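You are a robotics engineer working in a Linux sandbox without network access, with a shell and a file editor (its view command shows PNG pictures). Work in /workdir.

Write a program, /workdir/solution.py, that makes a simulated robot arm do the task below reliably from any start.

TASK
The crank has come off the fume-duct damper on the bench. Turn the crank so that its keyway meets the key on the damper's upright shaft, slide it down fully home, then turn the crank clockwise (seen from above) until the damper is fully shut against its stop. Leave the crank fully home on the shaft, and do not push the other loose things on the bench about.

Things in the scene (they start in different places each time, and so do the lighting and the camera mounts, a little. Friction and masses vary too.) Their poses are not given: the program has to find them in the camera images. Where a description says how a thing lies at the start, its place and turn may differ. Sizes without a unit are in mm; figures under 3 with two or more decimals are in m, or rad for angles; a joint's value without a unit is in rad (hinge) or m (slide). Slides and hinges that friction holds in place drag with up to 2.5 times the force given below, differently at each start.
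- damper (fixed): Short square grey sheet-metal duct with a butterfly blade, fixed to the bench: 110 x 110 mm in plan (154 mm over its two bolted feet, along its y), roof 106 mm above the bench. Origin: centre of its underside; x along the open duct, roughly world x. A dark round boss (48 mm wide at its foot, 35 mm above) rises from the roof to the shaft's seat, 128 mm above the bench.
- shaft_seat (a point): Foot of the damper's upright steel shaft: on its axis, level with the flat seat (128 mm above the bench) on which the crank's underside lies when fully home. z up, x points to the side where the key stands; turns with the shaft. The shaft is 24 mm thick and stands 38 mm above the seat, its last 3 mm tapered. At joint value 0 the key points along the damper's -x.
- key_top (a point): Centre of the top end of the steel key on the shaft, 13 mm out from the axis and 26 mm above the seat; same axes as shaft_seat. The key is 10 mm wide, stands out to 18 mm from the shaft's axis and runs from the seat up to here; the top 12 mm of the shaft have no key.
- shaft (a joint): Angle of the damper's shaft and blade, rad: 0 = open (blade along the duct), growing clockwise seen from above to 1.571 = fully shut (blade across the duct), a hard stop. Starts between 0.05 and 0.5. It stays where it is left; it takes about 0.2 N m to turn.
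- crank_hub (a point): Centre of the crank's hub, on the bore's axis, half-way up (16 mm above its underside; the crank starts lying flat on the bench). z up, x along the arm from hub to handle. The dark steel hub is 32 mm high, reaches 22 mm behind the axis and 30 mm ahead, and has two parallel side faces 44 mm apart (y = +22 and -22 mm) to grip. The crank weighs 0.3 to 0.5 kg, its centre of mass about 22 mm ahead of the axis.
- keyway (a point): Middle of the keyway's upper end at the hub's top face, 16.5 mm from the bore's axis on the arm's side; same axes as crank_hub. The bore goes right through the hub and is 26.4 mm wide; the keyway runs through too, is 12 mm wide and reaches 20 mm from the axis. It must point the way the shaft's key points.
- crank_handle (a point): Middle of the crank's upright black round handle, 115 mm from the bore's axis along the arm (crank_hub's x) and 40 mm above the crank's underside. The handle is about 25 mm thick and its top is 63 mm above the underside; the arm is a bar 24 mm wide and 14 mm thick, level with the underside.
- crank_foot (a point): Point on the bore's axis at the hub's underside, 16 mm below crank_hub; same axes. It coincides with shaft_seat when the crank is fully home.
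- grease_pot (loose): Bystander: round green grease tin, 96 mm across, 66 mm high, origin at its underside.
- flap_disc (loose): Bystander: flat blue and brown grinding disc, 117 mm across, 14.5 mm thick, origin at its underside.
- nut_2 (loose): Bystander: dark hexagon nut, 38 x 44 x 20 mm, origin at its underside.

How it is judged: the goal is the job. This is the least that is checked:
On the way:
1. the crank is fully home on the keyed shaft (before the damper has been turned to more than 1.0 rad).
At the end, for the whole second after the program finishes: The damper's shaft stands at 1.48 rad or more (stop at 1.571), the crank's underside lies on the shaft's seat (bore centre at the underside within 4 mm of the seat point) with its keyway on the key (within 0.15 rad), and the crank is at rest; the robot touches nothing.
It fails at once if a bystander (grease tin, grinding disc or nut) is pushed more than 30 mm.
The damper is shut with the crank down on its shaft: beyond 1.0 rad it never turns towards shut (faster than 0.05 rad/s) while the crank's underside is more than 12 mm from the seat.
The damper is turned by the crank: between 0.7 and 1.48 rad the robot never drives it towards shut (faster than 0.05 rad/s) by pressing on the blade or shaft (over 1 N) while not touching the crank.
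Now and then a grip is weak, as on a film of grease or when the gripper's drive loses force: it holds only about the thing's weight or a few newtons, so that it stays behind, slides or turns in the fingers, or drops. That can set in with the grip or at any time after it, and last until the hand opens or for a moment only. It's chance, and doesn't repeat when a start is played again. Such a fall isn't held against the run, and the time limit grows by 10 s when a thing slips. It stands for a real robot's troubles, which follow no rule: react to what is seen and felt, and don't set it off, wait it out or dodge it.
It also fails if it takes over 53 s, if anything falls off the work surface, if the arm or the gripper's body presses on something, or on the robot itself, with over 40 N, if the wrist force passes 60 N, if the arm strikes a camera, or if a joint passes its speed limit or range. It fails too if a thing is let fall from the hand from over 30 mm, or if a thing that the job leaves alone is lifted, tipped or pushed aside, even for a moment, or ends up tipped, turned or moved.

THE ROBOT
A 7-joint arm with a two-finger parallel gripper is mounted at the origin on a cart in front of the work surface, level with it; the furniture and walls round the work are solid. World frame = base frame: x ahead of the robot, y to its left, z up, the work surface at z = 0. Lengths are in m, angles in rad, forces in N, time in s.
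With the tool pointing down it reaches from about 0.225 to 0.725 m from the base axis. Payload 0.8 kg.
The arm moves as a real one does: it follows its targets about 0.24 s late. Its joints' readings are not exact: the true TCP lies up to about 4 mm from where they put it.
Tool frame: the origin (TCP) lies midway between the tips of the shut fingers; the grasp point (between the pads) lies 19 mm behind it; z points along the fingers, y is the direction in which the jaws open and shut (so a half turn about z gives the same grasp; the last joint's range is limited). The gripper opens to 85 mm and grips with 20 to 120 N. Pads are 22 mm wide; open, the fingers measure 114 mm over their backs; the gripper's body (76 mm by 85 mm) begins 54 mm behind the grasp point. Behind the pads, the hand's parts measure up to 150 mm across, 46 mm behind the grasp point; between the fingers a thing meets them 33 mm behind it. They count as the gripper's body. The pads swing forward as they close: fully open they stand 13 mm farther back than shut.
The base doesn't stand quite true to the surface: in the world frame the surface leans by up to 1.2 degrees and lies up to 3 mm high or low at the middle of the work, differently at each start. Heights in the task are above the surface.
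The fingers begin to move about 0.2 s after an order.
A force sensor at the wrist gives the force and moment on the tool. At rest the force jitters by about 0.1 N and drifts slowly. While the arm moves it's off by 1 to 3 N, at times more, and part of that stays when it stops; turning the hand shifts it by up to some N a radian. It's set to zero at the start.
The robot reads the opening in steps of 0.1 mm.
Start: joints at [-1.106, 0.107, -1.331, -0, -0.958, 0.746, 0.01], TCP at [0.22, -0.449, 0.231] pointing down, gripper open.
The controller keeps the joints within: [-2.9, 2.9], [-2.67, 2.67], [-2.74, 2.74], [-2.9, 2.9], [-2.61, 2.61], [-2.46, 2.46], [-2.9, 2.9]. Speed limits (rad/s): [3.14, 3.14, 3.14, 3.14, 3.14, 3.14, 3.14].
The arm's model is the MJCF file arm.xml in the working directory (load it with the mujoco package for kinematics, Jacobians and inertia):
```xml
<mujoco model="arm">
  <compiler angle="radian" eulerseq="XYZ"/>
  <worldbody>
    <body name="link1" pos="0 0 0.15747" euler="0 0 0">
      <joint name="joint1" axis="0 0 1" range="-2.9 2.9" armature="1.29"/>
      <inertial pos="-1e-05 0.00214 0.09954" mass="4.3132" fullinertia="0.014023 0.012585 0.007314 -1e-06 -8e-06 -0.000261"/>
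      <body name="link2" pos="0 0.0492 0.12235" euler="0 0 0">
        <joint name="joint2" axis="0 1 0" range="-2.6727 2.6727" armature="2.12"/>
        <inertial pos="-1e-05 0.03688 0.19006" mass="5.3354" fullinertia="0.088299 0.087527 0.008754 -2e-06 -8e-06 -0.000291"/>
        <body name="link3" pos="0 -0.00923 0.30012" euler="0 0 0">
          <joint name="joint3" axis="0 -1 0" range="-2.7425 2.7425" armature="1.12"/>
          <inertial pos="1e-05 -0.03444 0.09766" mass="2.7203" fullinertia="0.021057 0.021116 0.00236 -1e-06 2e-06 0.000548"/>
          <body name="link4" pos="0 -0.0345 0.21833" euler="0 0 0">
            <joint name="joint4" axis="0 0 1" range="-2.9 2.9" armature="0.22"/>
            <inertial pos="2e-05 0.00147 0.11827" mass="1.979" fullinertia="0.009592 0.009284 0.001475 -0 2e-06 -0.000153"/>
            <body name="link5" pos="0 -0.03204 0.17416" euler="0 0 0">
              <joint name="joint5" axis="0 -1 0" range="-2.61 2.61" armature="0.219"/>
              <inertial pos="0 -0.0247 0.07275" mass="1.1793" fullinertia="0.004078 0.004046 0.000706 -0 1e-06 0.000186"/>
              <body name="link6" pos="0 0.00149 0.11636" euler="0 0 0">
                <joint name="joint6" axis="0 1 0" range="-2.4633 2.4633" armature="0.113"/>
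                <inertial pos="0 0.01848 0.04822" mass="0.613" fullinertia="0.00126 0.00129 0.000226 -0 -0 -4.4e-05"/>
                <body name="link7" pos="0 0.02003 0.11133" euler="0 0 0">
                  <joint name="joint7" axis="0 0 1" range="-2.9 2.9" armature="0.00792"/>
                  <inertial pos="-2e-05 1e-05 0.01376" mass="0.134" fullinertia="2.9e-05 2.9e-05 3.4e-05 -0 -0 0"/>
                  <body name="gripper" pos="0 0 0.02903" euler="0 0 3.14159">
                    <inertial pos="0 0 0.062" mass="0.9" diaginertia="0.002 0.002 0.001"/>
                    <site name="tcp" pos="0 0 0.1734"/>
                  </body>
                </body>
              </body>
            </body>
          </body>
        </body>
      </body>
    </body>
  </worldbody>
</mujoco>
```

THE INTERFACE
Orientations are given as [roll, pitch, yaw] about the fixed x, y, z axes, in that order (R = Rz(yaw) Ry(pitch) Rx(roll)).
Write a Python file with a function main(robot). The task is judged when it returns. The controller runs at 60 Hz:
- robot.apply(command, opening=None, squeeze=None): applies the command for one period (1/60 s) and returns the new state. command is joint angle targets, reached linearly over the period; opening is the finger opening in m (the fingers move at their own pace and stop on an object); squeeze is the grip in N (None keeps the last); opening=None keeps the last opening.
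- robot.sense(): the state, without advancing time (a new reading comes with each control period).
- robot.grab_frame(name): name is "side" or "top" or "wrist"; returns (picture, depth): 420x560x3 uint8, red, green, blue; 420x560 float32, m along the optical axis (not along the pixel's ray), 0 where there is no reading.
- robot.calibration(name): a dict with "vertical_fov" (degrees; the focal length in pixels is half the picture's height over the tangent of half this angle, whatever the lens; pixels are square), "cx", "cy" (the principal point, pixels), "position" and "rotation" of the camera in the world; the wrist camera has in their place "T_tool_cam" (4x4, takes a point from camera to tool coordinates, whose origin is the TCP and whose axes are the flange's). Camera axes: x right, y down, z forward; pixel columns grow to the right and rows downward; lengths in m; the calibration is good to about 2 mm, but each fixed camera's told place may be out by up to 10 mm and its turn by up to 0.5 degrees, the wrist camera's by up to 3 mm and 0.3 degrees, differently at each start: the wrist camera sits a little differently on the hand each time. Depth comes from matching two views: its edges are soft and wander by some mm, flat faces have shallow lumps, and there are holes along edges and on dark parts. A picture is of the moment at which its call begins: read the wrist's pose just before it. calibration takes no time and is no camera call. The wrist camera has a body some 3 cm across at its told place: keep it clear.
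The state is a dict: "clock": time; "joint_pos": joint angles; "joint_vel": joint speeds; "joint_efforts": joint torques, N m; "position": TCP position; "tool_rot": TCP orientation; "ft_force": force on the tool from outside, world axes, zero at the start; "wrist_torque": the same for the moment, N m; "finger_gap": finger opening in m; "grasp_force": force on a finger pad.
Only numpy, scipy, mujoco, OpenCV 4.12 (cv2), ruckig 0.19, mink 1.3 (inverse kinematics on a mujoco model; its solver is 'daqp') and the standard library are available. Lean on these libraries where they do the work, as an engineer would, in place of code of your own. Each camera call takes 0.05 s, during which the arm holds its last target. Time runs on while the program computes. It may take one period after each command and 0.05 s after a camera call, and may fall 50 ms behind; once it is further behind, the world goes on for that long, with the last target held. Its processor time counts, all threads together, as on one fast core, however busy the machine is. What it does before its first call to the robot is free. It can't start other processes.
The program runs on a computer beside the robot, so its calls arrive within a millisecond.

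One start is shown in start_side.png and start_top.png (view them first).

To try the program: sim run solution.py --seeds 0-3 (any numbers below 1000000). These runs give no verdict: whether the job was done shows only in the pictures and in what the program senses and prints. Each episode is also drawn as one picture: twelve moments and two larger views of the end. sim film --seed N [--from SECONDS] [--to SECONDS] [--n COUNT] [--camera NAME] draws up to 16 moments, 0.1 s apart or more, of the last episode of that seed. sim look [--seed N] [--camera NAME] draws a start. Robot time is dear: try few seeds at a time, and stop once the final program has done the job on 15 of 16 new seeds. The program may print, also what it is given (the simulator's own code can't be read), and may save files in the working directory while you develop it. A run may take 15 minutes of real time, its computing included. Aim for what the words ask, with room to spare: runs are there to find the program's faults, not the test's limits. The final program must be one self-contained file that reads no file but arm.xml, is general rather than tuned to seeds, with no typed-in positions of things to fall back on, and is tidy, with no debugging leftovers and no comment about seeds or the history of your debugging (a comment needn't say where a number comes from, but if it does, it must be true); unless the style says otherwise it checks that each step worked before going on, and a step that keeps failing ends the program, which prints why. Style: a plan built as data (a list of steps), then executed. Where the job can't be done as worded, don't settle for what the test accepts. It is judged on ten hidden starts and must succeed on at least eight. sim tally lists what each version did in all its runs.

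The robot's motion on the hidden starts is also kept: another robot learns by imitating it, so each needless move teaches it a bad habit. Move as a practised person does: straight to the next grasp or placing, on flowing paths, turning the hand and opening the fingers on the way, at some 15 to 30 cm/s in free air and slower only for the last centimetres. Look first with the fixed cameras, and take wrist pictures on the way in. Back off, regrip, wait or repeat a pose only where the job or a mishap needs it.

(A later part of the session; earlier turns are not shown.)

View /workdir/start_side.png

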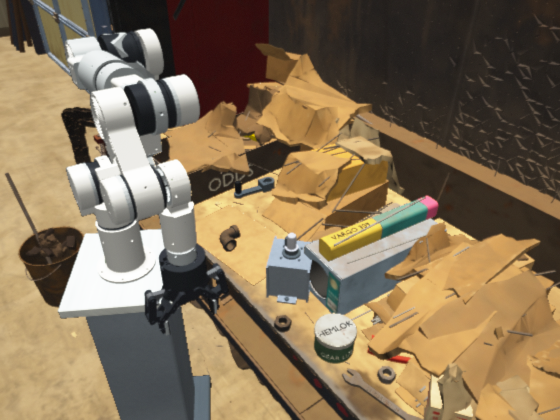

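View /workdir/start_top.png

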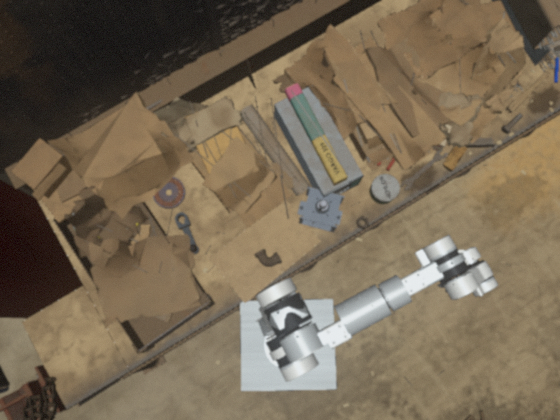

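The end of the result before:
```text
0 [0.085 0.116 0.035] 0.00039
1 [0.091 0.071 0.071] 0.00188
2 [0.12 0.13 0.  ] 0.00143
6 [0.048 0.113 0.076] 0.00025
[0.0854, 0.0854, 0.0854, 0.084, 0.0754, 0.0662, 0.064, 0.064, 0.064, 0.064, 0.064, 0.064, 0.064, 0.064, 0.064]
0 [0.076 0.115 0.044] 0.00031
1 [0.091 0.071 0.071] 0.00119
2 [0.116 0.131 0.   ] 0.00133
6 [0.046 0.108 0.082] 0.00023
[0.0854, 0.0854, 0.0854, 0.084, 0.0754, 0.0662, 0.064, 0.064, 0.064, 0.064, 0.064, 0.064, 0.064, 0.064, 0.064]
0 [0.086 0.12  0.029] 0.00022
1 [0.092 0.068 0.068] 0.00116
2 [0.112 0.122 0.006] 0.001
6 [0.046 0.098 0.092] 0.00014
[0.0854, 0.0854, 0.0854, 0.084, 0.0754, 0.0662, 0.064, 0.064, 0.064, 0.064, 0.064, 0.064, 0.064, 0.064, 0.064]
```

```bash
cd /workdir; cat > part1.py <<'E'
"""Fit the loose crank on the damper's keyed shaft and turn the damper shut.

A pose is (x, y, z, tilt about x, tilt about y, heading), with z up. The hand's pose
has its origin at the TCP and its x axis pointing away from the wrist camera, so
that it has the same heading as a crank it holds.
"""
from collections import Counter, namedtuple

import cv2
import mink
import mujoco
import numpy as np
from ruckig import InputParameter, Ruckig, Trajectory
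from scipy.optimize import least_squares
from scipy.spatial.transform import Rotation

cv2.setNumThreads(1)

# Damper: heights above the bench, then heights above the seat.
ROOF, SEAT = 0.106, 0.128
KEY_TOP, SHAFT_TOP = 0.026, 0.038
SHUT = np.pi / 2
# Crank, in its own frame (origin on the bore's axis at the underside).
HUB_TOP, ARM_TOP, HANDLE_TOP = 0.032, 0.014, 0.063
HUB_HALF, HUB_FRONT, BORE, HANDLE_X = 0.022, 0.030, 0.0132, 0.115


class StepFailed(Exception):
    """A step's check failed; `resume` names the step from which to try again."""

    def __init__(self, why, resume):
        super().__init__(why)
        self.resume = resume


# ---------------------------------------------------------------- geometry

def wrap(angle):
    return (angle + np.pi) % (2 * np.pi) - np.pi


def matrix(pose):
    T = np.eye(4)
    T[:3, :3] = Rotation.from_euler("XYZ", pose[3:]).as_matrix()
    T[:3, 3] = pose[:3]
    return T


def pose_of(T, near):
    """The pose of matrix T, with its heading within half a turn of `near`."""
    pose = np.r_[T[:3, 3], Rotation.from_matrix(T[:3, :3]).as_euler("XYZ")]
    pose[5] = near + wrap(pose[5] - near)
    return pose


def offset(pose, x=0.0, y=0.0, z=0.0, turn=0.0):
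    """`pose` shifted along its own axes, then turned about its own z."""
    return np.r_[place(pose, np.array([x, y, z])), pose[3:5], pose[5] + turn]


def place(pose, points):
    """World positions of points given in the frame of `pose`."""
    T = matrix(pose)
    return points @ T[:3, :3].T + T[:3, 3]


def grid(half_x, half_y, step):
    nx, ny = round(half_x / step), round(half_y / step)
    return np.mgrid[-nx:nx + 1, -ny:ny + 1] * step


def at_height(x, y, z):
    return np.stack([x, y, np.full_like(x, z)], axis=-1)


def turned(x, y, angle):
    """Coordinates of (x, y) in axes that are turned by `angle`."""
    c, s = np.cos(angle), np.sin(angle)
    return x * c + y * s, y * c - x * s


def fit_plane(points, tolerances):
    """Slopes and height (a, b, c) of z = a x + b y + c, shedding outliers in stages."""
    A = np.c_[points[:, :2], np.ones(len(points))]
    plane = np.array([0.0, 0.0, np.median(points[:, 2])])
    for tolerance in tolerances:
        near = abs(A @ plane - points[:, 2]) < tolerance
        plane = np.linalg.lstsq(A[near], points[near, 2], rcond=None)[0]
    return plane


def on_plane(plane, xy, height, heading):
    """The upright pose that stands `height` above a nearly level plane."""
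    return np.r_[xy, plane @ np.r_[xy, 1] + height, plane[1], -plane[0], heading]


# ---------------------------------------------------------------- vision

class Picture:
    """A colour and depth picture together with the camera's place in the world."""

    def __init__(self, frame, calibration, T):
        self.rgb, self.depth = frame[0].astype(np.float32), frame[1]
        self.R, self.eye = T[:3, :3], T[:3, 3]
        self.focal = len(self.depth) / 2 / np.tan(np.radians(calibration["vertical_fov"]) / 2)
        self.centre = np.array([calibration["cx"], calibration["cy"]])

    def _sample(self, image, points, interpolation):
        q = (points - self.eye) @ self.R
        uv = (self.focal * q[..., :2] / q[..., 2:] + self.centre).astype(np.float32)
        return cv2.remap(image, uv, None, interpolation), q[..., 2]

    def colour(self, pose, points):
        """The colours seen towards a 2-D array of points in the frame of `pose`."""
        return self._sample(self.rgb, place(pose, points), cv2.INTER_LINEAR)[0]

    def surface(self, pose, points):
        """Where the lines of sight towards those points really end (NaN if unknown)."""
        depth, expected = self._sample(self.depth, place(pose, points), cv2.INTER_NEAREST)
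        eye = self.eye_in(pose)
        return eye + (points - eye) * (np.where(depth > 0, depth, np.nan) / expected)[..., None]

    def eye_in(self, pose):
        return (self.eye - pose[:3]) @ matrix(pose)[:3, :3]

    def cloud(self, stride):
        depth = self.depth[::stride, ::stride]
        v, u = np.nonzero(depth)
        rays = np.c_[(np.c_[u, v] * stride - self.centre) / self.focal, np.ones(len(u))]
        return (rays * depth[v, u, None]) @ self.R.T + self.eye


def share(mask):
    return mask / mask.sum()


def match(layers, template, radius, step, headings):
    """Best (score, x, y, heading) of a template over maps sampled on one grid."""
    x, y = grid(radius, radius, step)
    layers = [np.nan_to_num(layer).astype(np.float32) for layer in layers]
    best = (-np.inf,)
    for heading in headings:
        kernels = template(*turned(x, y, heading))
        score = sum(cv2.matchTemplate(layer, kernel.astype(np.float32), cv2.TM_CCORR)
                    for layer, kernel in zip(layers, kernels))
        peak = np.array(np.unravel_index(score.argmax(), score.shape))
        if score.max() > best[0]:
            best = (score.max(), *((peak - (np.array(score.shape) - 1) / 2) * step), heading)
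    return best


def damper_template(x, y):
    """A square roof with nothing level around it and the shaft in its middle."""
    r, square = np.hypot(x, y), np.maximum(abs(x), abs(y))
    return (share((square < 0.052) & (r > 0.026)) - share((square > 0.058) & (square < 0.07)),
            0.5 * share(r < 0.012))


def find_damper(picture, guess, reach, step, turns):
    """The damper's pose (origin on the bench) within `reach` of a guess, or None."""
    radius = 0.1
    x, y = grid(reach[0] + radius, reach[1] + radius, step)
    roof = picture.surface(guess, at_height(x, y, ROOF))[..., 2]
    shaft = picture.surface(guess, at_height(x, y, SEAT + SHAFT_TOP))[..., 2]
    layers = abs(roof - ROOF) < 0.012, (shaft > SEAT) & (shaft < SEAT + SHAFT_TOP + 0.015)
    score, dx, dy, turn = match(layers, damper_template, radius, step, turns)
    return offset(guess, dx, dy, 0, turn) if score > 0.75 else None


def hub_distance(x, y):
    """Roughly the distance outside the hub's D-shaped outline."""
    return np.where(x < 0, np.hypot(x, y) - HUB_HALF, np.maximum(abs(y) - HUB_HALF, x - HUB_FRONT))


CRANK_MIDDLE = 0.05


def crank_template(x, y):
    """Hub, arm and handle, about the middle of the crank's length."""
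    x = x + CRANK_MIDDLE
    hub, r = hub_distance(x, y), np.hypot(x, y)
    arm = np.hypot(x - np.clip(x, 0, HANDLE_X), y) - 0.012
    around = (np.minimum(hub, arm) > 0.003) & (np.minimum(hub, arm) < 0.015)
    ring = (hub < 0) & (r > BORE)
    return (0.5 * share(ring) - 0.4 * share(around & (x < 0.04)) - 0.1 * share(r < 0.01),
            0.5 * share((arm < 0) & (x > 0.035) & (x < 0.1)) - 0.4 * share(around & (x > 0.04)),
            0.25 * (share(np.hypot(x - HANDLE_X, y) < 0.012) - share(ring)))


def find_crank(picture, guess, reach, step, turns, slack):
    """The pose of a crank that is level with a guess and within `reach` of it, or None.

    `slack` is how far the picture's heights may be from the true ones.
    """
    radius = 0.096
    middle = offset(guess, CRANK_MIDDLE)
    x, y = grid(reach[0] + radius, reach[1] + radius, step)
    layers = []
    for level in (HUB_TOP, ARM_TOP, HANDLE_TOP):
        points = at_height(x, y, level)
        colour, height = picture.colour(middle, points), picture.surface(middle, points)[..., 2]
        red, blue, light = colour[..., 0] + 1, colour[..., 2] + 1, colour.sum(axis=-1)
        if level == HUB_TOP:
            ground = height < 0.008
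            if not ground.any():
                return None
            ground_tint, ground_light = np.median((blue / red)[ground]), np.median(light[ground])
        if level == HANDLE_TOP:
            look = np.clip((0.5 - light / ground_light) / 0.2, 0, 1)
        else:
            look = (np.clip((blue / red / ground_tint - 1.15) / 0.3, 0, 1)
                    * np.clip((1.15 - light / ground_light) / 0.2, 0, 1))
        hidden = (height > HANDLE_TOP + 0.015) | (light == 0)
        layers.append(np.where(hidden, 0.2, look * ~(abs(height - level) > slack)))
    score, dx, dy, turn = match(layers, crank_template, radius, step, turns)
    find_crank.score = score  #DEV
    return offset(offset(middle, dx, dy, 0, turn), -CRANK_MIDDLE) if score > 0.4 else None


def arc(radius, start, end, count):
    """Outline samples (x, y, normal x, normal y) along a circle about the origin."""
    angles = np.linspace(start, end, count)
    normals = np.c_[np.cos(angles), np.sin(angles)]
    return np.c_[radius * normals, normals]


def line(start, end, normal, count):
    return np.c_[np.linspace(start, end, count), np.tile(normal, (count, 1))]


HUB_OUTLINE = np.vstack(
    [arc(BORE, 0.6, 2 * np.pi - 0.6, 36), arc(HUB_HALF, np.pi / 2, 3 * np.pi / 2, 16),
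     line((HUB_FRONT, -0.019), (HUB_FRONT, 0.019), (1, 0), 12)]
    + [line((0.002, y), (0.028, y), (0, 1), 10) for y in (-HUB_HALF, HUB_HALF)]
    + [line((0.014, y), (0.018, y), (0, 1), 4) for y in (-0.006, 0.006)])
SHAFT_END = arc(0.01, 0, 2 * np.pi, 40)


def fit_outline(picture, pose, outline, spans, falling=False):
    """Slide and turn `pose` in its plane until the outline lies on the picture's edges.

    Returns the pose and the share of the outline that found an edge. With `falling`,
    only edges that get darker along the normal count.
    """
    xy, normals = outline[:, :2], outline[:, 2:]
    J = np.c_[normals, xy[:, 0] * normals[:, 1] - xy[:, 1] * normals[:, 0]]
    for span in spans:
        along = np.arange(-span, span + 1e-6, 1e-4)
        x, y = (xy[:, i, None] + normals[:, i, None] * along for i in (0, 1))
        profile = cv2.GaussianBlur(picture.colour(pose, at_height(x, y, 0)), (13, 1), 2.5)
        slope = np.gradient(np.log(profile + 20), axis=1)
        edge = -slope.sum(axis=-1) if falling else np.linalg.norm(slope, axis=-1)
        found = along[edge.argmax(axis=1)]
        move = least_squares(lambda m: np.r_[J @ m - found, 1e-3 * m[2]] * 1e3, np.zeros(3),
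                             loss="cauchy", f_scale=0.4, x_scale=(1e-3, 1e-3, 0.05), max_nfev=12).x
        pose = offset(pose, move[0], move[1], 0, move[2])
    return pose, np.mean(abs(J @ move - found) < 6e-4)


def fit_hub(picture, guess, free_tilt=False):
    """The crank's exact pose from the top face of its hub, or None if that is not near the guess."""
    x, y = grid(0.03, 0.03, 0.001)
    keyway = (x > 0) & (x < 0.023) & (abs(y) < 0.009)
    face = (hub_distance(x, y) < -0.002) & (np.hypot(x, y) > BORE + 0.002) & ~keyway
    top = offset(guess, z=HUB_TOP)
    for spans in ((0.005, 0.003), (0.0015,)):
        seen = picture.surface(top, at_height(x, y, 0))[face]
        seen = seen[abs(seen[:, 2]) < 0.015]
        if len(seen) < 0.3 * face.sum():
            return None
        if free_tilt:
            a, b, c = fit_plane(seen, (0.008, 0.003, 0.0015))
            top = pose_of(matrix(top) @ matrix([0, 0, c, b, -a, 0]), top[5])
        else:
            top = offset(top, z=np.median(seen[:, 2]))
        top, support = fit_outline(picture, top, HUB_OUTLINE, spans)
    fit_hub.support = support  #DEV
    return offset(top, z=-HUB_TOP) if support > 0.45 else None


def fit_shaft(picture, guess):
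    """The seat's exact place from the shaft's bright end face, or None if that is hidden."""
    top = offset(guess, z=SHAFT_TOP)
    seen = picture.surface(top, at_height(*grid(0.028, 0.028, 0.001), 0)).reshape(-1, 3)
    seen = seen[abs(seen[:, 2]) < 0.015]
    if len(seen) < 200:
        return None
    seen = seen[seen[:, 2] > np.percentile(seen[:, 2], 80) - 0.002]
    top = offset(top, *np.median(seen, axis=0))
    top, support = fit_outline(picture, top, SHAFT_END, (0.004, 0.0015), falling=True)
    fit_shaft.support = support  #DEV
    return np.r_[offset(top, z=-SHAFT_TOP)[:5], guess[5]] if support > 0.7 else None


def fit_key(picture, seat, headings):
    """The key's heading among `headings`: roughly by depth, then exactly by colour."""
    top = offset(seat, z=KEY_TOP, turn=-seat[5])
    x, y = grid(0.022, 0.022, 0.0005)
    points = at_height(x, y, 0)
    level = abs(picture.surface(top, points)[..., 2]) < 0.004

    def key_distance(u, v):
        return np.maximum(abs(u - 0.013), abs(v)) - 0.005

    rim = np.hypot(x, y) > 0.0135
    cover = [level[rim][key_distance(*turned(x[rim], y[rim], h)) < 0].mean() for h in headings]
    if max(cover) < 0.5:
        return None
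    rough = headings[np.argmax(np.convolve(cover, np.ones(3), "same"))]

    # Follow each line of sight down past the key, and find the heading at which the key's
    # top, its sides, the seat and the boss, each of one colour, explain the picture best.
    eye = picture.eye_in(top)
    drift_x, drift_y = (eye[0] - x) / eye[2], (eye[1] - y) / eye[2]
    past_shaft = np.min([np.hypot(x + drift_x * z, y + drift_y * z)
                         for z in np.linspace(-KEY_TOP, 0.009, 8)], axis=0) > 0.0128
    u, v = turned(x, y, rough)
    use = past_shaft & (u > 0.005) & (abs(v) < 0.013) & (np.hypot(x, y) < 0.02)
    colour = picture.colour(top, points)[use]
    z = np.linspace(0, -KEY_TOP, 9)[:, None]
    x, y = x[use] + drift_x[use] * z, y[use] + drift_y[use] * z

    def inside(distance):
        return 0.5 - 0.5 * np.tanh(distance / 0.0007)

    on_seat = inside(np.hypot(x[-1], y[-1]) - 0.0175)

    def misfit(heading):
        distance = key_distance(*turned(x, y, heading))
        face, body = inside(distance[0]), inside(distance.min(axis=0))
        parts = np.c_[face, body - face, (1 - body) * on_seat, (1 - body) * (1 - on_seat)]
        return np.sum((parts @ np.linalg.lstsq(parts, colour, rcond=None)[0] - colour) ** 2)

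    fit_key.rough = rough  #DEV
    return min(rough + np.arange(-0.16, 0.161, 0.008), key=misfit)


def fit_bench(points):
    radius = np.hypot(points[:, 0], points[:, 1])
    near = (radius > 0.25) & (radius < 0.75) & (abs(points[:, 2]) < 0.04)
    return fit_plane(points[near], (0.015, 0.01, 0.006, 0.004))
E
cat > t1.py <<'E'
from part1 import *
import pickle,glob,time
np.set_printoptions(precision=4,suppress=True,linewidth=200)
def fixedpic(fr,cal):
    T=np.eye(4);T[:3,:3]=Rotation.from_euler('xyz',cal['rotation']).as_matrix();T[:3,3]=cal['position']; return Picture(fr,cal,T)
def wpic(s,cal):
    T=np.eye(4);T[:3,:3]=Rotation.from_euler('xyz',s[1]['tool_rot']).as_matrix();T[:3,3]=s[1]['position']
    return Picture(s[2],cal,T@cal['T_tool_cam'])
def tm(f,*a):
    t=time.process_time(); r=f(*a); print('   [%s %.0fms]'%(f.__name__,(time.process_time()-t)*1e3),end=' '); return r
def surv(p):
    b=fit_bench(p.cloud(3)); g=on_plane(b,[.42,0],0,0)
    D=tm(find_damper,p,g,(.25,.55),.005,np.radians(np.arange(-42,43,7)))
    C=tm(find_crank,p,g,(.27,.6),.005,np.radians(np.arange(0,360,10)),.06); print(b,D,C,find_crank.score); return b,D,C
if __name__=='__main__':
  for f in sorted(glob.glob('data/fix*')):
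    d=pickle.load(open(f,'rb')); surv(fixedpic(d['top'],d['top_cal']))
  for f in sorted(glob.glob('data/fly*')):
    d=pickle.load(open(f,'rb')); b,D,C=surv(fixedpic(d['top'],d['top_cal']))
    for s in d['shots']:
        p=wpic(s,d['cal']); print(s[0],p.eye)
        if s[0][0]=='d':
            D2=tm(find_damper,p,D,(.04,.04),.003,np.radians(np.arange(-10,11,2))); print(D2)
            if D2 is None: continue
            S=tm(fit_shaft,p,offset(D2,z=SEAT)); print(S,fit_shaft.support)
            if S is not None: k=tm(fit_key,p,S,D2[5]+np.pi-np.arange(-.15,1.7,.04)); print(k,fit_key.rough)
        else:
            b2=tm(fit_bench,p.cloud(5)); print(b2)
            C2=tm(find_crank,p,on_plane(b2,C[:2],0,C[5]),(.04,.04),.003,np.radians(np.arange(-15,16,5)),.008); print(C2,find_crank.score)
            if C2 is not None: print(tm(fit_hub,p,C2),fit_hub.support); print(tm(fit_hub,p,C2,True),fit_hub.support)
E
python t1.py
```

```text
   [find_damper 16ms]    [find_crank 59ms] [0.0088 0.0145 0.0076] [ 0.435  -0.11    0.0099  0.0145 -0.0088 -0.2443] [ 0.4     0.2367  0.0146  0.0145 -0.0088  1.0472] 0.921933
   [find_damper 14ms]    [find_crank 55ms] [ 0.0214 -0.     -0.0104] [ 0.42   -0.145  -0.0014 -0.     -0.0214  0.    ] [ 0.38    0.2617 -0.0023 -0.     -0.0214  1.0472] 0.8966884
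   [find_damper 14ms]    [find_crank 56ms] [-0.0051  0.0078  0.0002] [ 0.425  -0.005  -0.002   0.0078  0.0051  0.2443] [0.375  0.2767 0.0005 0.0078 0.0051 1.0472] 0.91696995
   [find_damper 14ms]    [find_crank 55ms] [-0.0006  0.0099  0.0149] [ 0.435  -0.115   0.0135  0.0099  0.0006 -0.1222] [0.4283 0.255  0.0172 0.0099 0.0006 2.618 ] 0.9399812
   [find_damper 13ms]    [find_crank 54ms] [-0.0019  0.0007 -0.    ] [ 0.44   -0.08   -0.0009  0.0007  0.0019 -0.2443] [ 0.432   0.2629 -0.0007  0.0007  0.0019  2.7925] 0.8520221
   [find_damper 14ms]    [find_crank 55ms] [0.0073 0.015  0.0012] [ 0.435  -0.045   0.0037  0.015  -0.0073 -0.2443] [ 0.4983  0.295   0.0093  0.015  -0.0073  3.6652] 0.83980644
   [find_damper 14ms]    [find_crank 56ms] [-0.0088 -0.0023  0.0071] [ 0.435  -0.115   0.0035 -0.0023  0.0088 -0.1222] [ 0.412   0.2579  0.0028 -0.0023  0.0088  2.7925] 0.65823483
   [find_damper 14ms]    [find_crank 55ms] [ 0.0174  0.0115 -0.007 ] [ 0.425  -0.16   -0.0015  0.0115 -0.0174 -0.1222] [ 0.3987  0.3492  0.0039  0.0115 -0.0174  4.5379] 0.813275
   [find_damper 13ms]    [find_crank 55ms] [-0.0079  0.0083  0.0013] [ 0.425  -0.005  -0.0021  0.0083  0.0079  0.2443] [0.375  0.2767 0.0006 0.0083 0.0079 1.0472] 0.91810673
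d0m [ 0.2607 -0.4728  0.3727]
   [find_damper 11ms] None
d0m [ 0.3537 -0.2446  0.3928]
   [find_damper 11ms] None
d0m [ 0.4116 -0.0669  0.404 ]
   [find_damper 11ms] [ 0.441  -0.0196 -0.0024  0.0083  0.0079  0.2443]
   [fit_shaft 4ms] [ 0.4431 -0.0196  0.1295  0.0083  0.0079  0.2443] 1.0
   [fit_key 6ms] 3.199938748868999 3.215938748868999
d0 [ 0.4167 -0.0571  0.403 ]
   [find_damper 11ms] [ 0.441  -0.0196 -0.0024  0.0083  0.0079  0.2443]
   [fit_shaft 3ms] [ 0.4431 -0.0195  0.1294  0.0083  0.0079  0.2443] 1.0
   [fit_key 6ms] 3.215938748868999 3.2959387488689993
d1 [ 0.4268 -0.027   0.3531]
   [find_damper 11ms] [ 0.441  -0.0196 -0.0024  0.0083  0.0079  0.3142]
   [fit_shaft 3ms] [ 0.4429 -0.0193  0.1292  0.0083  0.0079  0.3142] 1.0
   [fit_key 6ms] 3.2217519189487724 3.2457519189487725
d2 [ 0.4666 -0.0269  0.3531]
   [find_damper 11ms] [ 0.441  -0.0196 -0.0024  0.0083  0.0079  0.2443]
   [fit_shaft 3ms] [ 0.4428 -0.0193  0.1288  0.0083  0.0079  0.2443] 1.0
   [fit_key 6ms] 3.2239387488689992 3.215938748868999
d3 [ 0.4966 -0.027   0.3431]
   [find_damper 11ms] [ 0.441  -0.0196 -0.0024  0.0083  0.0079  0.2443]
   [fit_shaft 3ms] [ 0.4428 -0.0192  0.1287  0.0083  0.0079  0.2443] 1.0
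   [fit_key 2ms] None 3.215938748868999
v [0.3675 0.057  0.3837]
   [fit_bench 1ms] [-0.0141 -0.0043  0.0102]
   [find_crank 13ms] [ 0.3915  0.2605  0.0036 -0.0043  0.0141  1.1345] 0.5816685
   [fit_hub 8ms] [ 0.3893  0.2627  0.0022 -0.0043  0.0141  1.0957] 0.5652173913043478
   [fit_hub 8ms] [ 0.3902  0.2612  0.0019 -0.04   -0.0115  1.1473] 0.5869565217391305
c0m [0.3582 0.0662 0.38  ]
   [fit_bench 1ms] [-0.0149 -0.0059  0.0108]
   [find_crank 13ms] [ 0.3876  0.2625  0.0035 -0.0059  0.0149  1.0472] 0.53131586
   [fit_hub 8ms] [ 0.3897  0.2628  0.0019 -0.0059  0.0149  1.0652] 0.5
   [fit_hub 8ms] [0.3884 0.2626 0.0029 0.0005 0.0791 1.0872] 0.5760869565217391
c0m [0.3486 0.1254 0.3632]
   [fit_bench 1ms] [-0.0134 -0.0111  0.0107]
   [find_crank 14ms] [ 0.3915  0.2605  0.0026 -0.0111  0.0134  1.1345] 0.9531206
   [fit_hub 8ms] [ 0.3901  0.2623  0.0014 -0.0111  0.0134  1.1343] 0.75
   [fit_hub 8ms] [ 0.3899  0.2617  0.0016 -0.0276  0.021   1.1233] 0.782608695652174
c0m [0.3375 0.2048 0.3436]
   [fit_bench 1ms] [-0.013  -0.0117  0.0101]
   [find_crank 13ms] [ 0.3915  0.2605  0.002  -0.0117  0.013   1.1345] 1.0206429
   [fit_hub 5ms] [ 0.3898  0.2615  0.0008 -0.0117  0.013   1.116 ] 0.8804347826086957
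   [fit_hub 6ms] [ 0.3894  0.2612  0.0009 -0.0189  0.0265  1.1127] 0.8369565217391305
c0 [0.3367 0.2209 0.343 ]
   [fit_bench 1ms] [-0.0129 -0.0112  0.0098]
   [find_crank 13ms] [ 0.3889  0.262   0.0019 -0.0112  0.0129  1.1345] 1.0326903
   [fit_hub 5ms] [ 0.3897  0.2614  0.0007 -0.0112  0.0129  1.1277] 0.782608695652174
   [fit_hub 5ms] [ 0.3895  0.2611  0.0008 -0.0204  0.0203  1.1249] 0.7934782608695652
c1 [0.3368 0.221  0.2831]
   [fit_bench 1ms] [-0.0142 -0.0111  0.0102]
   [find_crank 13ms] [ 0.3889  0.262   0.0018 -0.0111  0.0142  1.1345] 1.0374944
   [fit_hub 5ms] [ 0.3896  0.2613  0.0008 -0.0111  0.0142  1.1262] 0.8043478260869565
   [fit_hub 6ms] [ 0.3892  0.261   0.0009 -0.0198  0.0275  1.1215] 0.8260869565217391
   [find_damper 13ms]    [find_crank 53ms] [0.0143 0.0165 0.0062] [ 0.44   -0.115   0.0106  0.0165 -0.0143 -0.2443] [ 0.4     0.2367  0.0158  0.0165 -0.0143  1.0472] 0.9242916
d0m [ 0.2599 -0.4789  0.3713]
   [find_damper 11ms] None
d0m [ 0.3564 -0.3098  0.3909]
   [find_damper 11ms] [ 0.4284 -0.1368  0.01    0.0165 -0.0143 -0.2793]
   [fit_shaft 4ms] [ 0.4331 -0.1236  0.1261  0.0165 -0.0143 -0.2793] 0.825
   [fit_key 6ms] 2.6123399732707004 2.7723399732707006
d0m [ 0.4204 -0.1764  0.4032]
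   [find_damper 11ms] [ 0.4342 -0.1259  0.0103  0.0165 -0.0143 -0.2793]
   [fit_shaft 3ms] [ 0.4328 -0.1231  0.1264  0.0165 -0.0143 -0.2793] 1.0
   [fit_key 6ms] 2.5643399732707004 2.6123399732707004
d0 [ 0.4246 -0.1692  0.403 ]
   [find_damper 11ms] [ 0.4342 -0.1259  0.0103  0.0165 -0.0143 -0.2793]
   [fit_shaft 3ms] [ 0.4326 -0.1231  0.1264  0.0165 -0.0143 -0.2793] 0.975
   [fit_key 6ms] 2.5723399732707004 2.6123399732707004
d1 [ 0.4347 -0.1391  0.3533]
   [find_damper 11ms] [ 0.4349 -0.123   0.0104  0.0165 -0.0143 -0.2793]
   [fit_shaft 3ms] [ 0.4324 -0.1227  0.1263  0.0165 -0.0143 -0.2793] 1.0
   [fit_key 6ms] 2.5803399732707004 2.6123399732707004
d2 [ 0.4746 -0.139   0.3531]
   [find_damper 11ms] [ 0.4385 -0.1208  0.0104  0.0165 -0.0143 -0.2793]
   [fit_shaft 3ms] [ 0.4326 -0.1222  0.1259  0.0165 -0.0143 -0.2793] 0.975
   [fit_key 6ms] 2.5963399732707004 2.5723399732707004
d3 [ 0.5045 -0.139   0.3431]
   [find_damper 11ms] None
v [0.368  0.0529 0.3839]
   [fit_bench 1ms] [0.0052 0.0076 0.0016]
   [find_crank 13ms] [ 0.3998  0.2336  0.0055  0.0076 -0.0052  1.1345] 0.92580944
   [fit_hub 7ms] [ 0.399   0.2345  0.0034  0.0076 -0.0052  1.1085] 0.5760869565217391
   [fit_hub 8ms] [0.3984 0.2344 0.0035 0.0075 0.019  1.1023] 0.6304347826086957
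c0m [0.3599 0.0645 0.3799]
   [fit_bench 1ms] [0.0031 0.0065 0.0025]
   [find_crank 13ms] [ 0.3959  0.2356  0.0053  0.0065 -0.0031  1.0472] 0.87314045
   [fit_hub 7ms] [ 0.3994  0.2344  0.0033  0.0065 -0.0031  1.0998] 0.6521739130434783
   [fit_hub 7ms] [ 0.3989  0.2341  0.0035 -0.0057  0.01    1.0981] 0.6304347826086957
c0m [0.3633 0.1088 0.363 ]
   [fit_bench 1ms] [0.0028 0.0046 0.0024]
   [find_crank 13ms] [ 0.3998  0.2336  0.0047  0.0046 -0.0028  1.1345] 0.8719094
   [fit_hub 7ms] [ 0.3998  0.236   0.0029  0.0046 -0.0028  1.1052] 0.7608695652173914
   [fit_hub 8ms] [ 0.3995  0.2357  0.003  -0.0053  0.0045  1.1127] 0.717391304347826
c0m [0.367  0.1717 0.3434]
   [fit_bench 1ms] [0.0029 0.0039 0.002 ]
   [find_crank 13ms] [ 0.4013  0.2362  0.0041  0.0039 -0.0029  1.1345] 0.927174
   [fit_hub 7ms] [ 0.3999  0.2369  0.0024  0.0039 -0.0029  1.1089] 0.7391304347826086
   [fit_hub 7ms] [ 0.3994  0.2365  0.0026 -0.0074  0.012   1.1012] 0.7391304347826086
c0 [0.3687 0.1849 0.343 ]
   [fit_bench 1ms] [0.0032 0.004  0.0018]
   [find_crank 13ms] [ 0.4013  0.2362  0.0041  0.004  -0.0032  1.1345] 0.93646073
   [fit_hub 7ms] [ 0.3997  0.2368  0.0024  0.004  -0.0032  1.1084] 0.6630434782608695
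   [fit_hub 7ms] [0.3995 0.2367 0.0024 0.     0.0069 1.1092] 0.6304347826086957
c1 [0.3689 0.1849 0.2832]
   [fit_bench 1ms] [0.0025 0.0024 0.0022]
   [find_crank 13ms] [ 0.3974  0.2382  0.0038  0.0024 -0.0025  1.0472] 0.99573267
   [fit_hub 6ms] [ 0.3998  0.2365  0.0022  0.0024 -0.0025  1.1016] 0.8260869565217391
   [fit_hub 6ms] [ 0.3994  0.2363  0.0022 -0.0056  0.0098  1.1044] 0.8586956521739131
   [find_damper 13ms]    [find_crank 53ms] [0.0035 0.0129 0.0133] [ 0.435  -0.115   0.0134  0.0129 -0.0035 -0.1222] [ 0.4283  0.255   0.0181  0.0129 -0.0035  2.618 ] 0.9492445
d0m [ 0.2598 -0.4794  0.3674]
   [find_damper 11ms] None
d0m [ 0.3563 -0.3144  0.3891]
   [find_damper 11ms] [ 0.431  -0.1477  0.0129  0.0129 -0.0035 -0.2967]
   [fit_shaft 5ms] None 0.35
d0m [ 0.4204 -0.1842  0.403 ]
   [find_damper 11ms] [ 0.4425 -0.128   0.0132  0.0129 -0.0035 -0.2967]
   [fit_shaft 3ms] [ 0.4426 -0.1274  0.1323  0.0129 -0.0035 -0.2967] 1.0
   [fit_key 6ms] 2.4028866807507567 2.474886680750757
d0 [ 0.4246 -0.1772  0.403 ]
   [find_damper 11ms] [ 0.4425 -0.128   0.0132  0.0129 -0.0035 -0.2967]
   [fit_shaft 3ms] [ 0.4426 -0.1272  0.132   0.0129 -0.0035 -0.2967] 1.0
   [fit_key 6ms] 2.3948866807507567 2.514886680750757
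d1 [ 0.4347 -0.1471  0.3532]
   [find_damper 11ms] [ 0.4425 -0.128   0.0132  0.0129 -0.0035 -0.2967]
   [fit_shaft 3ms] [ 0.4424 -0.127   0.1318  0.0129 -0.0035 -0.2967] 1.0
   [fit_key 6ms] 2.4108866807507567 2.474886680750757
d2 [ 0.4746 -0.147   0.3531]
   [find_damper 11ms] [ 0.4458 -0.1254  0.0133  0.0129 -0.0035 -0.2967]
   [fit_shaft 3ms] [ 0.4427 -0.1268  0.1313  0.0129 -0.0035 -0.2967] 1.0
   [fit_key 6ms] 2.4268866807507568 2.474886680750757
d3 [ 0.5046 -0.147   0.3431]
   [find_damper 11ms] [ 0.4488 -0.1258  0.0133  0.0129 -0.0035 -0.2618]
   [fit_shaft 3ms] [ 0.4428 -0.1267  0.1311  0.0129 -0.0035 -0.2618] 0.9
   [fit_key 2ms] None 2.474886680750757
v [0.3982 0.0904 0.3839]
   [fit_bench 1ms] [0.0006 0.0116 0.0082]
   [find_crank 13ms] [ 0.4283  0.255   0.0114  0.0116 -0.0006  2.618 ] 1.0558746
   [fit_hub 6ms] [ 0.4276  0.2573  0.0097  0.0116 -0.0006  2.566 ] 0.8043478260869565
   [fit_hub 7ms] [ 0.4286  0.2571  0.01    0.0109 -0.036   2.5586] 0.8369565217391305
c0m [0.3979 0.1047 0.3803]
   [fit_bench 1ms] [0.0003 0.0115 0.0081]
   [find_crank 13ms] [ 0.4298  0.2576  0.0112  0.0115 -0.0003  2.618 ] 1.0662017
   [fit_hub 6ms] [ 0.4275  0.2575  0.0097  0.0115 -0.0003  2.5741] 0.8586956521739131
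   [fit_hub 6ms] [ 0.4283  0.2572  0.0099  0.0069 -0.0238  2.5669] 0.8695652173913043
c0m [0.439  0.1546 0.3635]
   [fit_bench 1ms] [0.0018 0.011  0.0067]
   [find_crank 13ms] [ 0.4298  0.2576  0.0103  0.011  -0.0018  2.618 ] 0.8980443
   [fit_hub 6ms] [ 0.4278  0.2581  0.0086  0.011  -0.0018  2.5774] 0.8369565217391305
   [fit_hub 6ms] [ 0.4285  0.2582  0.0087  0.0159 -0.0229  2.5766] 0.8369565217391305
c0m [0.4819 0.2095 0.3428]
   [fit_bench 1ms] [0.0018 0.0097 0.0059]
   [find_crank 13ms] [ 0.4313  0.2602  0.0092  0.0097 -0.0018  2.618 ] 1.0126992
   [fit_hub 6ms] [ 0.4281  0.2589  0.0076  0.0097 -0.0018  2.5716] 0.717391304347826
   [fit_hub 7ms] [ 0.4288  0.2589  0.0077  0.0087 -0.0245  2.5697] 0.717391304347826
c0 [0.4891 0.2187 0.343 ]
   [fit_bench 1ms] [0.0015 0.0096 0.0059]
   [find_crank 13ms] [ 0.4287  0.2617  0.0091  0.0096 -0.0015  2.618 ] 0.98815334
   [fit_hub 6ms] [ 0.4281  0.2591  0.0072  0.0096 -0.0015  2.5735] 0.717391304347826
   [fit_hub 6ms] [ 0.4287  0.259   0.0074  0.0056 -0.0215  2.5715] 0.7065217391304348
c1 [0.4893 0.2187 0.2832]
   [fit_bench 1ms] [0.0027 0.0081 0.0054]
   [find_crank 13ms] [ 0.4313  0.2602  0.0087  0.0081 -0.0027  2.618 ] 0.9569352
   [fit_hub 6ms] [ 0.4277  0.2587  0.0071  0.0081 -0.0027  2.5735] 0.7608695652173914
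   [fit_hub 7ms] [ 0.4284  0.2585  0.0072  0.0026 -0.0214  2.5658] 0.7934782608695652
```

```bash
cd /workdir; sed -i 's/np.arange(-0.16, 0.161, 0.008)/np.arange(-0.24, 0.241, 0.008)/' part1.py; cat > part2.py <<'E'


class HeightMap:
    """The height of everything on the bench, from the overhead picture."""

    CELL, SIZE = 0.005, 400

    def __init__(self, points):
        self.heights = np.zeros((self.SIZE, self.SIZE), np.float32)
        points = points[points[:, 2] < 0.4]  # anything higher is the robot or a wall
        np.maximum.at(self.heights, self._cells(points), points[:, 2])
        self.heights = cv2.dilate(cv2.medianBlur(self.heights, 3), np.ones((5, 5), np.uint8))

    def _cells(self, points):
        index = np.clip(points[:, :2] / self.CELL + self.SIZE / 2, 0, self.SIZE - 1)
        return tuple(index.astype(int).T)

    def highest_on_way(self, start, end, outline):
        """The highest thing that an outline passes over between two poses."""
        points = np.vstack([place(pose, outline) for pose in np.linspace(start, end, 25)])
        return float(self.heights[self._cells(points)].max())


# ---------------------------------------------------------------- motion

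PERIOD = 1 / 60
RAMP = 0.5  # time in which a long move gets up to speed; successive moves overlap by it
WRIST_LIMIT = 2.86
HAND_TO_TOOL = np.diag([-1.0, 1.0, -1.0, 1.0])

Leg = namedtuple("Leg", "start profile change")


class Arm:
    """Moves the hand along the sum of overlapping straight legs, which rounds the corners."""

    def __init__(self, robot):
        model = mujoco.MjModel.from_xml_path("arm.xml")
        model.jnt_range[6] = -WRIST_LIMIT - 0.015, WRIST_LIMIT + 0.015
        self.ik = mink.Configuration(model)
        self.limits = [mink.ConfigurationLimit(model)]
        self.tcp_task = mink.FrameTask("tcp", "site", position_cost=1.0, orientation_cost=1.0)
        self.posture = mink.PostureTask(model, 0.003 * np.array([0, 1, 1, 1, 1, 1, 0]))
        self.robot, self.state = robot, robot.sense()
        self.ik.update(self.state["joint_pos"])
        self.posture.set_target(self.state["joint_pos"])
        self.time, self.legs = 0.0, []
        self.base = self.pose
        self.opening, self.squeeze = None, None
        self.watch = None
        self.wrench, self.zero = np.zeros(6), np.zeros(6)

    def _tool(self):
        T = np.eye(4)
        T[:3, :3] = Rotation.from_euler("xyz", self.state["tool_rot"]).as_matrix()
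        T[:3, 3] = self.state["position"]
        return T

    @property
    def pose(self):
        joints = self.state["joint_pos"]
        return pose_of(self._tool() @ HAND_TO_TOOL, near=joints[0] - joints[6] + np.pi)

    @property
    def goal(self):
        return self.base + sum(leg.change for leg in self.legs)

    @property
    def remaining(self):
        return max([leg.start + leg.profile.duration - self.time for leg in self.legs], default=0.0)

    @property
    def force(self):
        return (self.wrench - self.zero)[:3]

    @property
    def moment(self):
        return (self.wrench - self.zero)[3:]

    @property
    def gap(self):
        return self.state["finger_gap"]

    def tare(self):
        self.zero = self.wrench.copy()

    def move(self, goal, speed=0.28, turn_rate=1.8, ramp=RAMP):
        """Start a leg from the present goal to a new one, on top of those under way."""
        change = goal - self.goal
        rate = 1 / max(np.linalg.norm(change[:3]) / speed, abs(change[3:]).max() / turn_rate, ramp)
        limits = InputParameter(1)
        limits.current_position, limits.target_position = [0.0], [1.0]
        limits.max_velocity = [rate]
        limits.max_acceleration = [rate / (0.65 * ramp)]
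        limits.max_jerk = [rate / (0.65 * ramp) / (0.35 * ramp)]
        profile = Trajectory(1)
        Ruckig(1).calculate(limits, profile)
        self.legs.append(Leg(self.time, profile, change))

    def nudge(self, change):
        self.base = self.base + change

    def target(self, lead=0.0):
        return self.base + sum(leg.change * leg.profile.at_time(self.time + lead - leg.start)[0][0]
                               for leg in self.legs)

    def halt(self, axes=slice(None)):
        """Drop all legs, and along `axes` also the way by which the arm lags its target."""
        self.base, self.legs = self.target(), []
        self.base[axes] = self.pose[axes]

    def tick(self, lead=0.0):
        self.time += PERIOD
        self.base = self.base + sum(leg.change for leg in self.legs
                                    if self.time >= leg.start + leg.profile.duration)
        self.legs = [leg for leg in self.legs if self.time < leg.start + leg.profile.duration]
        self.tcp_task.set_target(mink.SE3.from_matrix(matrix(self.target(lead)) @ HAND_TO_TOOL))
        for _ in range(2):
            step = mink.solve_ik(self.ik, [self.tcp_task, self.posture], 1.0, "daqp",
                                 damping=1e-4, limits=self.limits)
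            self.ik.integrate_inplace(step, 1.0)
        self.state = self.robot.apply(self.ik.q.copy(), self.opening, self.squeeze)
        reading = np.r_[self.state["ft_force"], self.state["wrist_torque"]]
        self.wrench += 0.5 * (reading - self.wrench)
        if self.watch:
            self.watch()

    def run(self, until=lambda: False, early=-0.3):
        """Go on until `until()` holds (True), or until `early` seconds before the legs end."""
        end = self.time + self.remaining - early
        while not until():
            if self.time >= end:
                return False
            self.tick()
        return True

    def wait(self, seconds, until=lambda: False):
        return self.run(until, early=self.remaining - seconds)

    def picture(self, name="wrist"):
        """Take a picture without stopping: the held target is that of the middle of the hold."""
        self.tick(lead=1.5 * PERIOD)
        calibration = self.robot.calibration(name)
        if name == "wrist":
            T = self._tool() @ calibration["T_tool_cam"]
        else:
            T = np.eye(4)
            T[:3, :3] = Rotation.from_euler("xyz", calibration["rotation"]).as_matrix()
            T[:3, 3] = calibration["position"]
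        frame = self.robot.grab_frame(name)
        self.time += 3 * PERIOD
        return Picture(frame, calibration, T)


def wrist_heading(pose):
    """The heading at which the last joint is in the middle of its range, at this place."""
    return np.arctan2(pose[1], pose[0]) + 0.011 + np.pi


def reachable(pose):
    """`pose` with the nearest heading that the last joint allows."""
    middle = wrist_heading(pose)
    return np.r_[pose[:5], middle + np.clip(wrap(pose[5] - middle), -WRIST_LIMIT, WRIST_LIMIT)]


def raised(pose, z):
    return np.r_[pose[:2], z, pose[3:]]


def distance(a, b):
    return np.hypot(*(a[:2] - b[:2]))


# ---------------------------------------------------------------- the job

GRIP_X, GRIP_Z = 0.014, 0.004  # the TCP in the crank's frame: middle of the hub's flats
OPEN, SQUEEZE = 0.064, 80.0
HAND_OUTLINE = at_height(*grid(0.02, 0.05, 0.01), 0).reshape(-1, 3)
LOAD_OUTLINE = np.vstack([HAND_OUTLINE, at_height(*grid(0.075, 0.015, 0.015), 0).reshape(-1, 3) + (0.04, 0, 0)])


class Job:
    def __init__(self, robot):
        self.arm = Arm(robot)

    def survey(self):
        picture = self.arm.picture("top")
        cloud = picture.cloud(1)
        self.clutter = HeightMap(cloud)
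        self.bench = fit_bench(cloud[::7])
        middle = on_plane(self.bench, (0.42, 0.0), 0, 0)
        self.damper = find_damper(picture, middle, (0.27, 0.6), 0.005, np.radians(np.arange(-42, 43, 6)))
        self.crank = find_crank(picture, middle, (0.27, 0.6), 0.005, np.radians(np.arange(0, 360, 10)), 0.06)
        print('survey', self.damper, self.crank, find_crank.score)  #DEV
        if self.damper is None or self.crank is None:
            raise StepFailed("the overhead camera does not show both damper and crank", "survey")

    def view_key(self):
        arm = self.arm
        arm.opening = OPEN
        middle = wrist_heading(self.damper)
        heading = middle + 0.25 * (reachable(self.crank)[5] - wrist_heading(self.crank))
        eye = offset(self.damper, x=-0.035, z=SEAT + SHAFT_TOP + 0.05)
        view = offset(np.r_[eye[:5], heading], x=0.066)
        arm.move(view)
        arm.run(early=RAMP)
        self.head_for_crank()
        arm.wait(RAMP / 2 + 0.1)
        picture = arm.picture()
        damper = find_damper(picture, self.damper, (0.04, 0.04), 0.003, np.radians(np.arange(-12, 13, 2)))
        seat = None if damper is None else fit_shaft(picture, offset(damper, z=SEAT))
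        key = None if seat is None else fit_key(picture, seat, damper[5] + np.pi - np.arange(-0.15, 1.7, 0.04))
        print('key', damper, seat, key, picture.eye)  #DEV
        if key is None:
            raise StepFailed("the key was not seen", "view_key")
        self.top_error = np.r_[seat[:2] - self.damper[:2], 0, 0, 0, 0]
        self.crank = self.crank + self.top_error
        self.damper, self.seat = offset(seat, z=-SEAT), np.r_[seat[:5], key]

    def grip_pose(self):
        return reachable(offset(self.crank, GRIP_X, 0, GRIP_Z))

    def head_for_crank(self):
        arm, grip = self.arm, self.grip_pose()
        height = max(self.clutter.highest_on_way(arm.goal, grip, HAND_OUTLINE) + 0.03, grip[2] + 0.17)
        arm.move(raised(grip, height))

    def sight_crank(self, reach, turns):
        picture = self.arm.picture()
        self.bench = fit_bench(picture.cloud(5))
        guess = on_plane(self.bench, self.crank[:2], 0, self.crank[5])
        rough = find_crank(picture, guess, (reach, reach), 0.003, turns, 0.008)
        exact = None if rough is None else fit_hub(picture, rough)
        print('crank', rough, exact, find_crank.score, getattr(fit_hub, 'support', 0), self.bench)  #DEV
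        if rough is not None:
            self.crank = rough if exact is None else exact
        return rough is not None

    def reach_crank(self):
        arm = self.arm
        arm.run(early=0.3)
        seen = self.sight_crank(0.04, np.radians(np.arange(-15, 16, 5)))
        arm.move(raised(self.grip_pose(), arm.goal[2]), ramp=0.25)
        above = offset(self.grip_pose(), z=0.03)
        arm.move(above, speed=0.2)
        arm.run(lambda: arm.pose[2] < above[2] + 0.115)
        seen |= self.sight_crank(0.03, np.radians(np.arange(-10, 11, 5)))
        if not seen:
            raise StepFailed("the crank was not seen", "reach_crank")
        arm.move(offset(self.grip_pose(), z=0.03), ramp=0.15)
        arm.tare()
        arm.run(early=0.3)
        arm.move(self.grip_pose(), speed=0.07, ramp=0.25)
        if arm.run(lambda: arm.force[2] > 12, early=-0.05):
            arm.halt()
            raise StepFailed("the fingers met something", "reach_crank")

    def grip(self):
        arm = self.arm
        arm.opening, arm.squeeze = 0.0, SQUEEZE
        arm.wait(1.2, lambda: arm.state["grasp_force"] > 0.6 * SQUEEZE)
        print('grip', arm.gap, arm.state['grasp_force'])  #DEV
        self.held = np.linalg.inv(matrix(arm.pose)) @ matrix(self.crank)

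    def hand_for(self, crank):
        return reachable(pose_of(matrix(crank) @ np.linalg.inv(self.held), crank[5]))

    def sight_held(self):
        picture = self.arm.picture()
        hand = matrix(self.arm.pose)
        crank = fit_hub(picture, pose_of(hand @ self.held, 0), free_tilt=True)
        if crank is not None:
            self.held = np.linalg.inv(hand) @ matrix(crank)
        print('held', crank is not None, pose_of(self.held, 0), getattr(fit_hub, 'support', 0))  #DEV
        return picture

    def carry(self):
        arm = self.arm
        hover = lambda: self.hand_for(offset(self.seat, z=SHAFT_TOP + 0.045))
        height = max(self.clutter.highest_on_way(arm.goal, hover(), LOAD_OUTLINE) + 0.025, hover()[2])
        print('height', height)  #DEV
        arm.move(raised(arm.goal, height))
        arm.run(early=RAMP)
        self.sight_held()
        arm.move(raised(hover(), height))
        arm.run(lambda: distance(arm.pose, hover()) < 0.07)
        picture = self.sight_held()
        seat = fit_shaft(picture, self.seat)
        print('seat', seat, self.seat)  #DEV
        if seat is not None:
            self.seat = seat
        arm.move(self.hand_for(offset(self.seat, z=SHAFT_TOP + 0.012)), speed=0.15)
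        arm.run(early=0.1)

    def depth_left(self):
        crank = matrix(self.arm.pose) @ self.held
        return (np.linalg.inv(matrix(self.seat)) @ crank)[2, 3]

    def slide_home(self):
        arm = self.arm
        arm.tare()
        arm.move(self.hand_for(offset(self.seat, z=-0.005)), speed=0.02, ramp=0.15)
        hit = arm.run(lambda: arm.force[2] > 8)
        arm.halt(2)
        print('slide', hit, self.depth_left(), arm.force)  #DEV
        arm.wait(0.5)
        if self.depth_left() > 0.004:
            raise StepFailed("not home", "slide_home")

    def turn(self):
        arm = self.arm
        start = arm.goal
        arm.tare()
        pivot = place(start, self.held[:3, 3])
        angle = 0
        while angle < 1.8:
            left = self.seat[5] - angle - (self.damper[5] + np.pi - SHUT)
            angle += PERIOD * np.clip(left * 3, 0.2, 0.8)
            R = Rotation.from_rotvec(-angle * matrix(self.seat)[:3, 2]).as_matrix()
            T = matrix(start); T[:3, :3] = R @ T[:3, :3]; T[:3, 3] = pivot + R @ (start[:3] - pivot)
            arm.base = pose_of(T, start[5] - angle)
            arm.tick()
            if arm.moment[2] > 1.2:
                break
        print('turn', left, angle, arm.moment, arm.force)  #DEV
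        arm.halt(5)
        arm.wait(0.5)

    def release(self):
        arm = self.arm
        arm.opening = OPEN
        arm.wait(1.0, lambda: arm.gap > 0.054)
        arm.move(offset(arm.goal, z=0.08), speed=0.2)
        arm.run()
        picture = arm.picture()


def main(robot):
    job = Job(robot)
    for step in (job.survey, job.view_key, job.reach_crank, job.grip, job.carry, job.slide_home, job.turn, job.release):
        print('%.2f' % job.arm.state['clock'], step.__name__)
        try:
            step()
        except StepFailed as failure:
            print(failure); job.arm.wait(.5)
            return
E
cat > rec.py <<'E'

import pickle as _pk
np.set_printoptions(precision=4,suppress=True,linewidth=200)
_main=main
class _Rec:
    def __init__(s,r): s.r=r; s.log=[]; s.pics=[]
    def sense(s): return s.r.sense()
    def calibration(s,n): return s.r.calibration(n)
    def apply(s,q,opening=None,squeeze=None):
        st=s.r.apply(q,opening,squeeze); s.log.append((q,opening,st)); return st
    def grab_frame(s,n):
        st=s.r.sense(); f=s.r.grab_frame(n); s.pics.append((n,st,f,s.r.calibration(n))); return f
def main(robot):
    r=_Rec(robot); tag='%04d'%(abs(robot.calibration('top')['position'][0])*1e5%10000); print('TAG',tag)
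    try: _main(r)
    finally: _pk.dump(dict(log=r.log,pics=r.pics),open('data/run_%s.pkl'%tag,'wb'))
E
cat > show.py <<'E'
import sys,pickle,numpy as np,cv2,mujoco
from scipy.spatial.transform import Rotation as Ro
np.set_printoptions(precision=2,suppress=True,linewidth=220,floatmode='fixed')
d=pickle.load(open('data/run_%s.pkl'%sys.argv[1],'rb'))
if len(sys.argv)==2:
    ims=[]
    for n,st,f,c in d['pics']:
        im=f[0][...,::-1].copy(); cv2.putText(im,'%.2f'%st['clock'],(5,20),0,.7,(0,0,255),2); ims.append(im)
    k=3 if len(ims)<10 else 4
    while len(ims)%k: ims.append(ims[0]*0)
    cv2.imwrite('pics/a.png',np.vstack([np.hstack(ims[i:i+k]) for i in range(0,len(ims),k)]))
else:
    m=mujoco.MjModel.from_xml_path('arm.xml'); D=mujoco.MjData(m)
    a,b,k=float(sys.argv[2]),float(sys.argv[3]),int(sys.argv[4])
    for q,o,s in [l for l in d['log'] if a<=l[2]['clock']<=b][::k]:
        D.qpos[:]=q; mujoco.mj_kinematics(m,D)
        print('%.2f'%s['clock'],s['position']*1e3,'cmd-',(D.site_xpos[0]-s['position'])*1e3,'yaw %.3f j7 %.3f e%.3f'%(s['tool_rot'][2],s['joint_pos'][6],q[6]-s['joint_pos'][6]),'F',s['ft_force'],'M',s['wrist_torque'],'gap %.1f %.0f'%(s['finger_gap']*1e3,s['grasp_force']))
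E
cat part1.py part2.py rec.py > dev.py; sim run dev.py --seeds 0-1
```

```text
seed 0: ran (18.42 s, 0.12 s of it while the program computed)
  peaks (forces smoothed over 0.04 s; joint_speed as a share of its limit): {'wrist_N': 11.38, 'joint_speed': 0.71}
  printed:
    TAG 9136
    0.00 survey
    survey [ 0.44   -0.115   0.0142  0.0061  0.0032 -0.1047] [0.4283 0.255  0.0165 0.0061 0.0032 2.618 ] 0.9533167
    0.02 view_key
    key [ 0.4387 -0.1269  0.0141  0.0061  0.0032 -0.3142] [ 0.442  -0.1266  0.1323  0.0061  0.0032 -0.3142] 2.3854333882308136 [ 0.3939 -0.1459  0.374 ]
    1.96 reach_crank
    crank [ 0.4285  0.2582  0.01    0.01   -0.0024  2.618 ] [ 0.4279  0.2582  0.0082  0.01   -0.0024  2.5603] 0.92077863 0.8152173913043478 [0.0024 0.01   0.0064]
    crank [ 0.4279  0.2582  0.0087  0.0092 -0.0007  2.5603] [ 0.4276  0.2589  0.0071  0.0092 -0.0007  2.5703] 1.0827504 0.8152173913043478 [0.0007 0.0092 0.006 ]
    4.79 grip
    grip 0.042456 85.79895986476913
    5.16 carry
    height 0.22083117092558605
    held True [-0.0144  0.0011 -0.0058 -0.0072  0.0227 -0.0038] 0.8804347826086957
    held True [-0.0145  0.001  -0.0059 -0.011   0.0244 -0.0061] 0.9021739130434783
    seat [ 0.4425 -0.1253  0.1309  0.0061  0.0032  2.3854] [ 0.442  -0.1266  0.1323  0.0061  0.0032  2.3854]
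    8.56 slide_home
    slide True 2.6960987288826566e-05 [-2.7643 -3.5621  8.9975]
    11.97 turn
    turn -0.21771072217403864 1.3498403823022684 [ 0.3473 -0.653   1.2624] [ 9.4796 -0.9157 -4.1685]
    15.44 release
seed 1: ran (11.94 s, 0.11 s of it while the program computed)
  peaks (forces smoothed over 0.04 s; joint_speed as a share of its limit): {'wrist_N': 13.66, 'joint_speed': 0.76}
  printed:
    TAG 1824
    0.00 survey
    survey [ 0.43   -0.005  -0.003   0.0094  0.0067  0.3142] [0.375  0.2767 0.     0.0094 0.0067 1.0472] 0.9194838
    0.02 view_key
    key [ 0.4432 -0.0165 -0.0032  0.0094  0.0067  0.3142] [ 0.4439 -0.0192  0.1295  0.0094  0.0067  0.3142] 3.2297519189487724 [ 0.3859 -0.0522  0.358 ]
    2.31 reach_crank
    crank [ 0.3902  0.2619  0.0023 -0.0129  0.013   1.1345] [ 0.3901  0.2618  0.0012 -0.0129  0.013   1.1152] 0.98471606 0.8478260869565217 [-0.013  -0.0129  0.0107]
    crank [ 0.3901  0.2618  0.0015 -0.0099  0.0142  1.1152] [ 0.3897  0.2613  0.0004 -0.0099  0.0142  1.1157] 1.0771326 0.8913043478260869 [-0.0142 -0.0099  0.0097]
    4.79 grip
    grip 0.042572 83.61192310228944
    5.16 carry
    height 0.21816504160443784
    held False [-0.0144 -0.0003 -0.0056 -0.0006  0.0003  0.0002] 0.8913043478260869
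    held False [-0.0144 -0.0003 -0.0056 -0.0006  0.0003  0.0002] 0.8913043478260869
    seat [ 0.4429 -0.0187  0.1284  0.0094  0.0067  3.2298] [ 0.4439 -0.0192  0.1295  0.0094  0.0067  3.2298]
    8.34 slide_home
    slide True 0.03225308473429983 [-1.5924  0.2629  9.1363]
    not home
seed 0 drawn, picture: /workdir/pics/film_13_0.png
seed 1 drawn, picture: /workdir/pics/film_13_1.png
2 run
```

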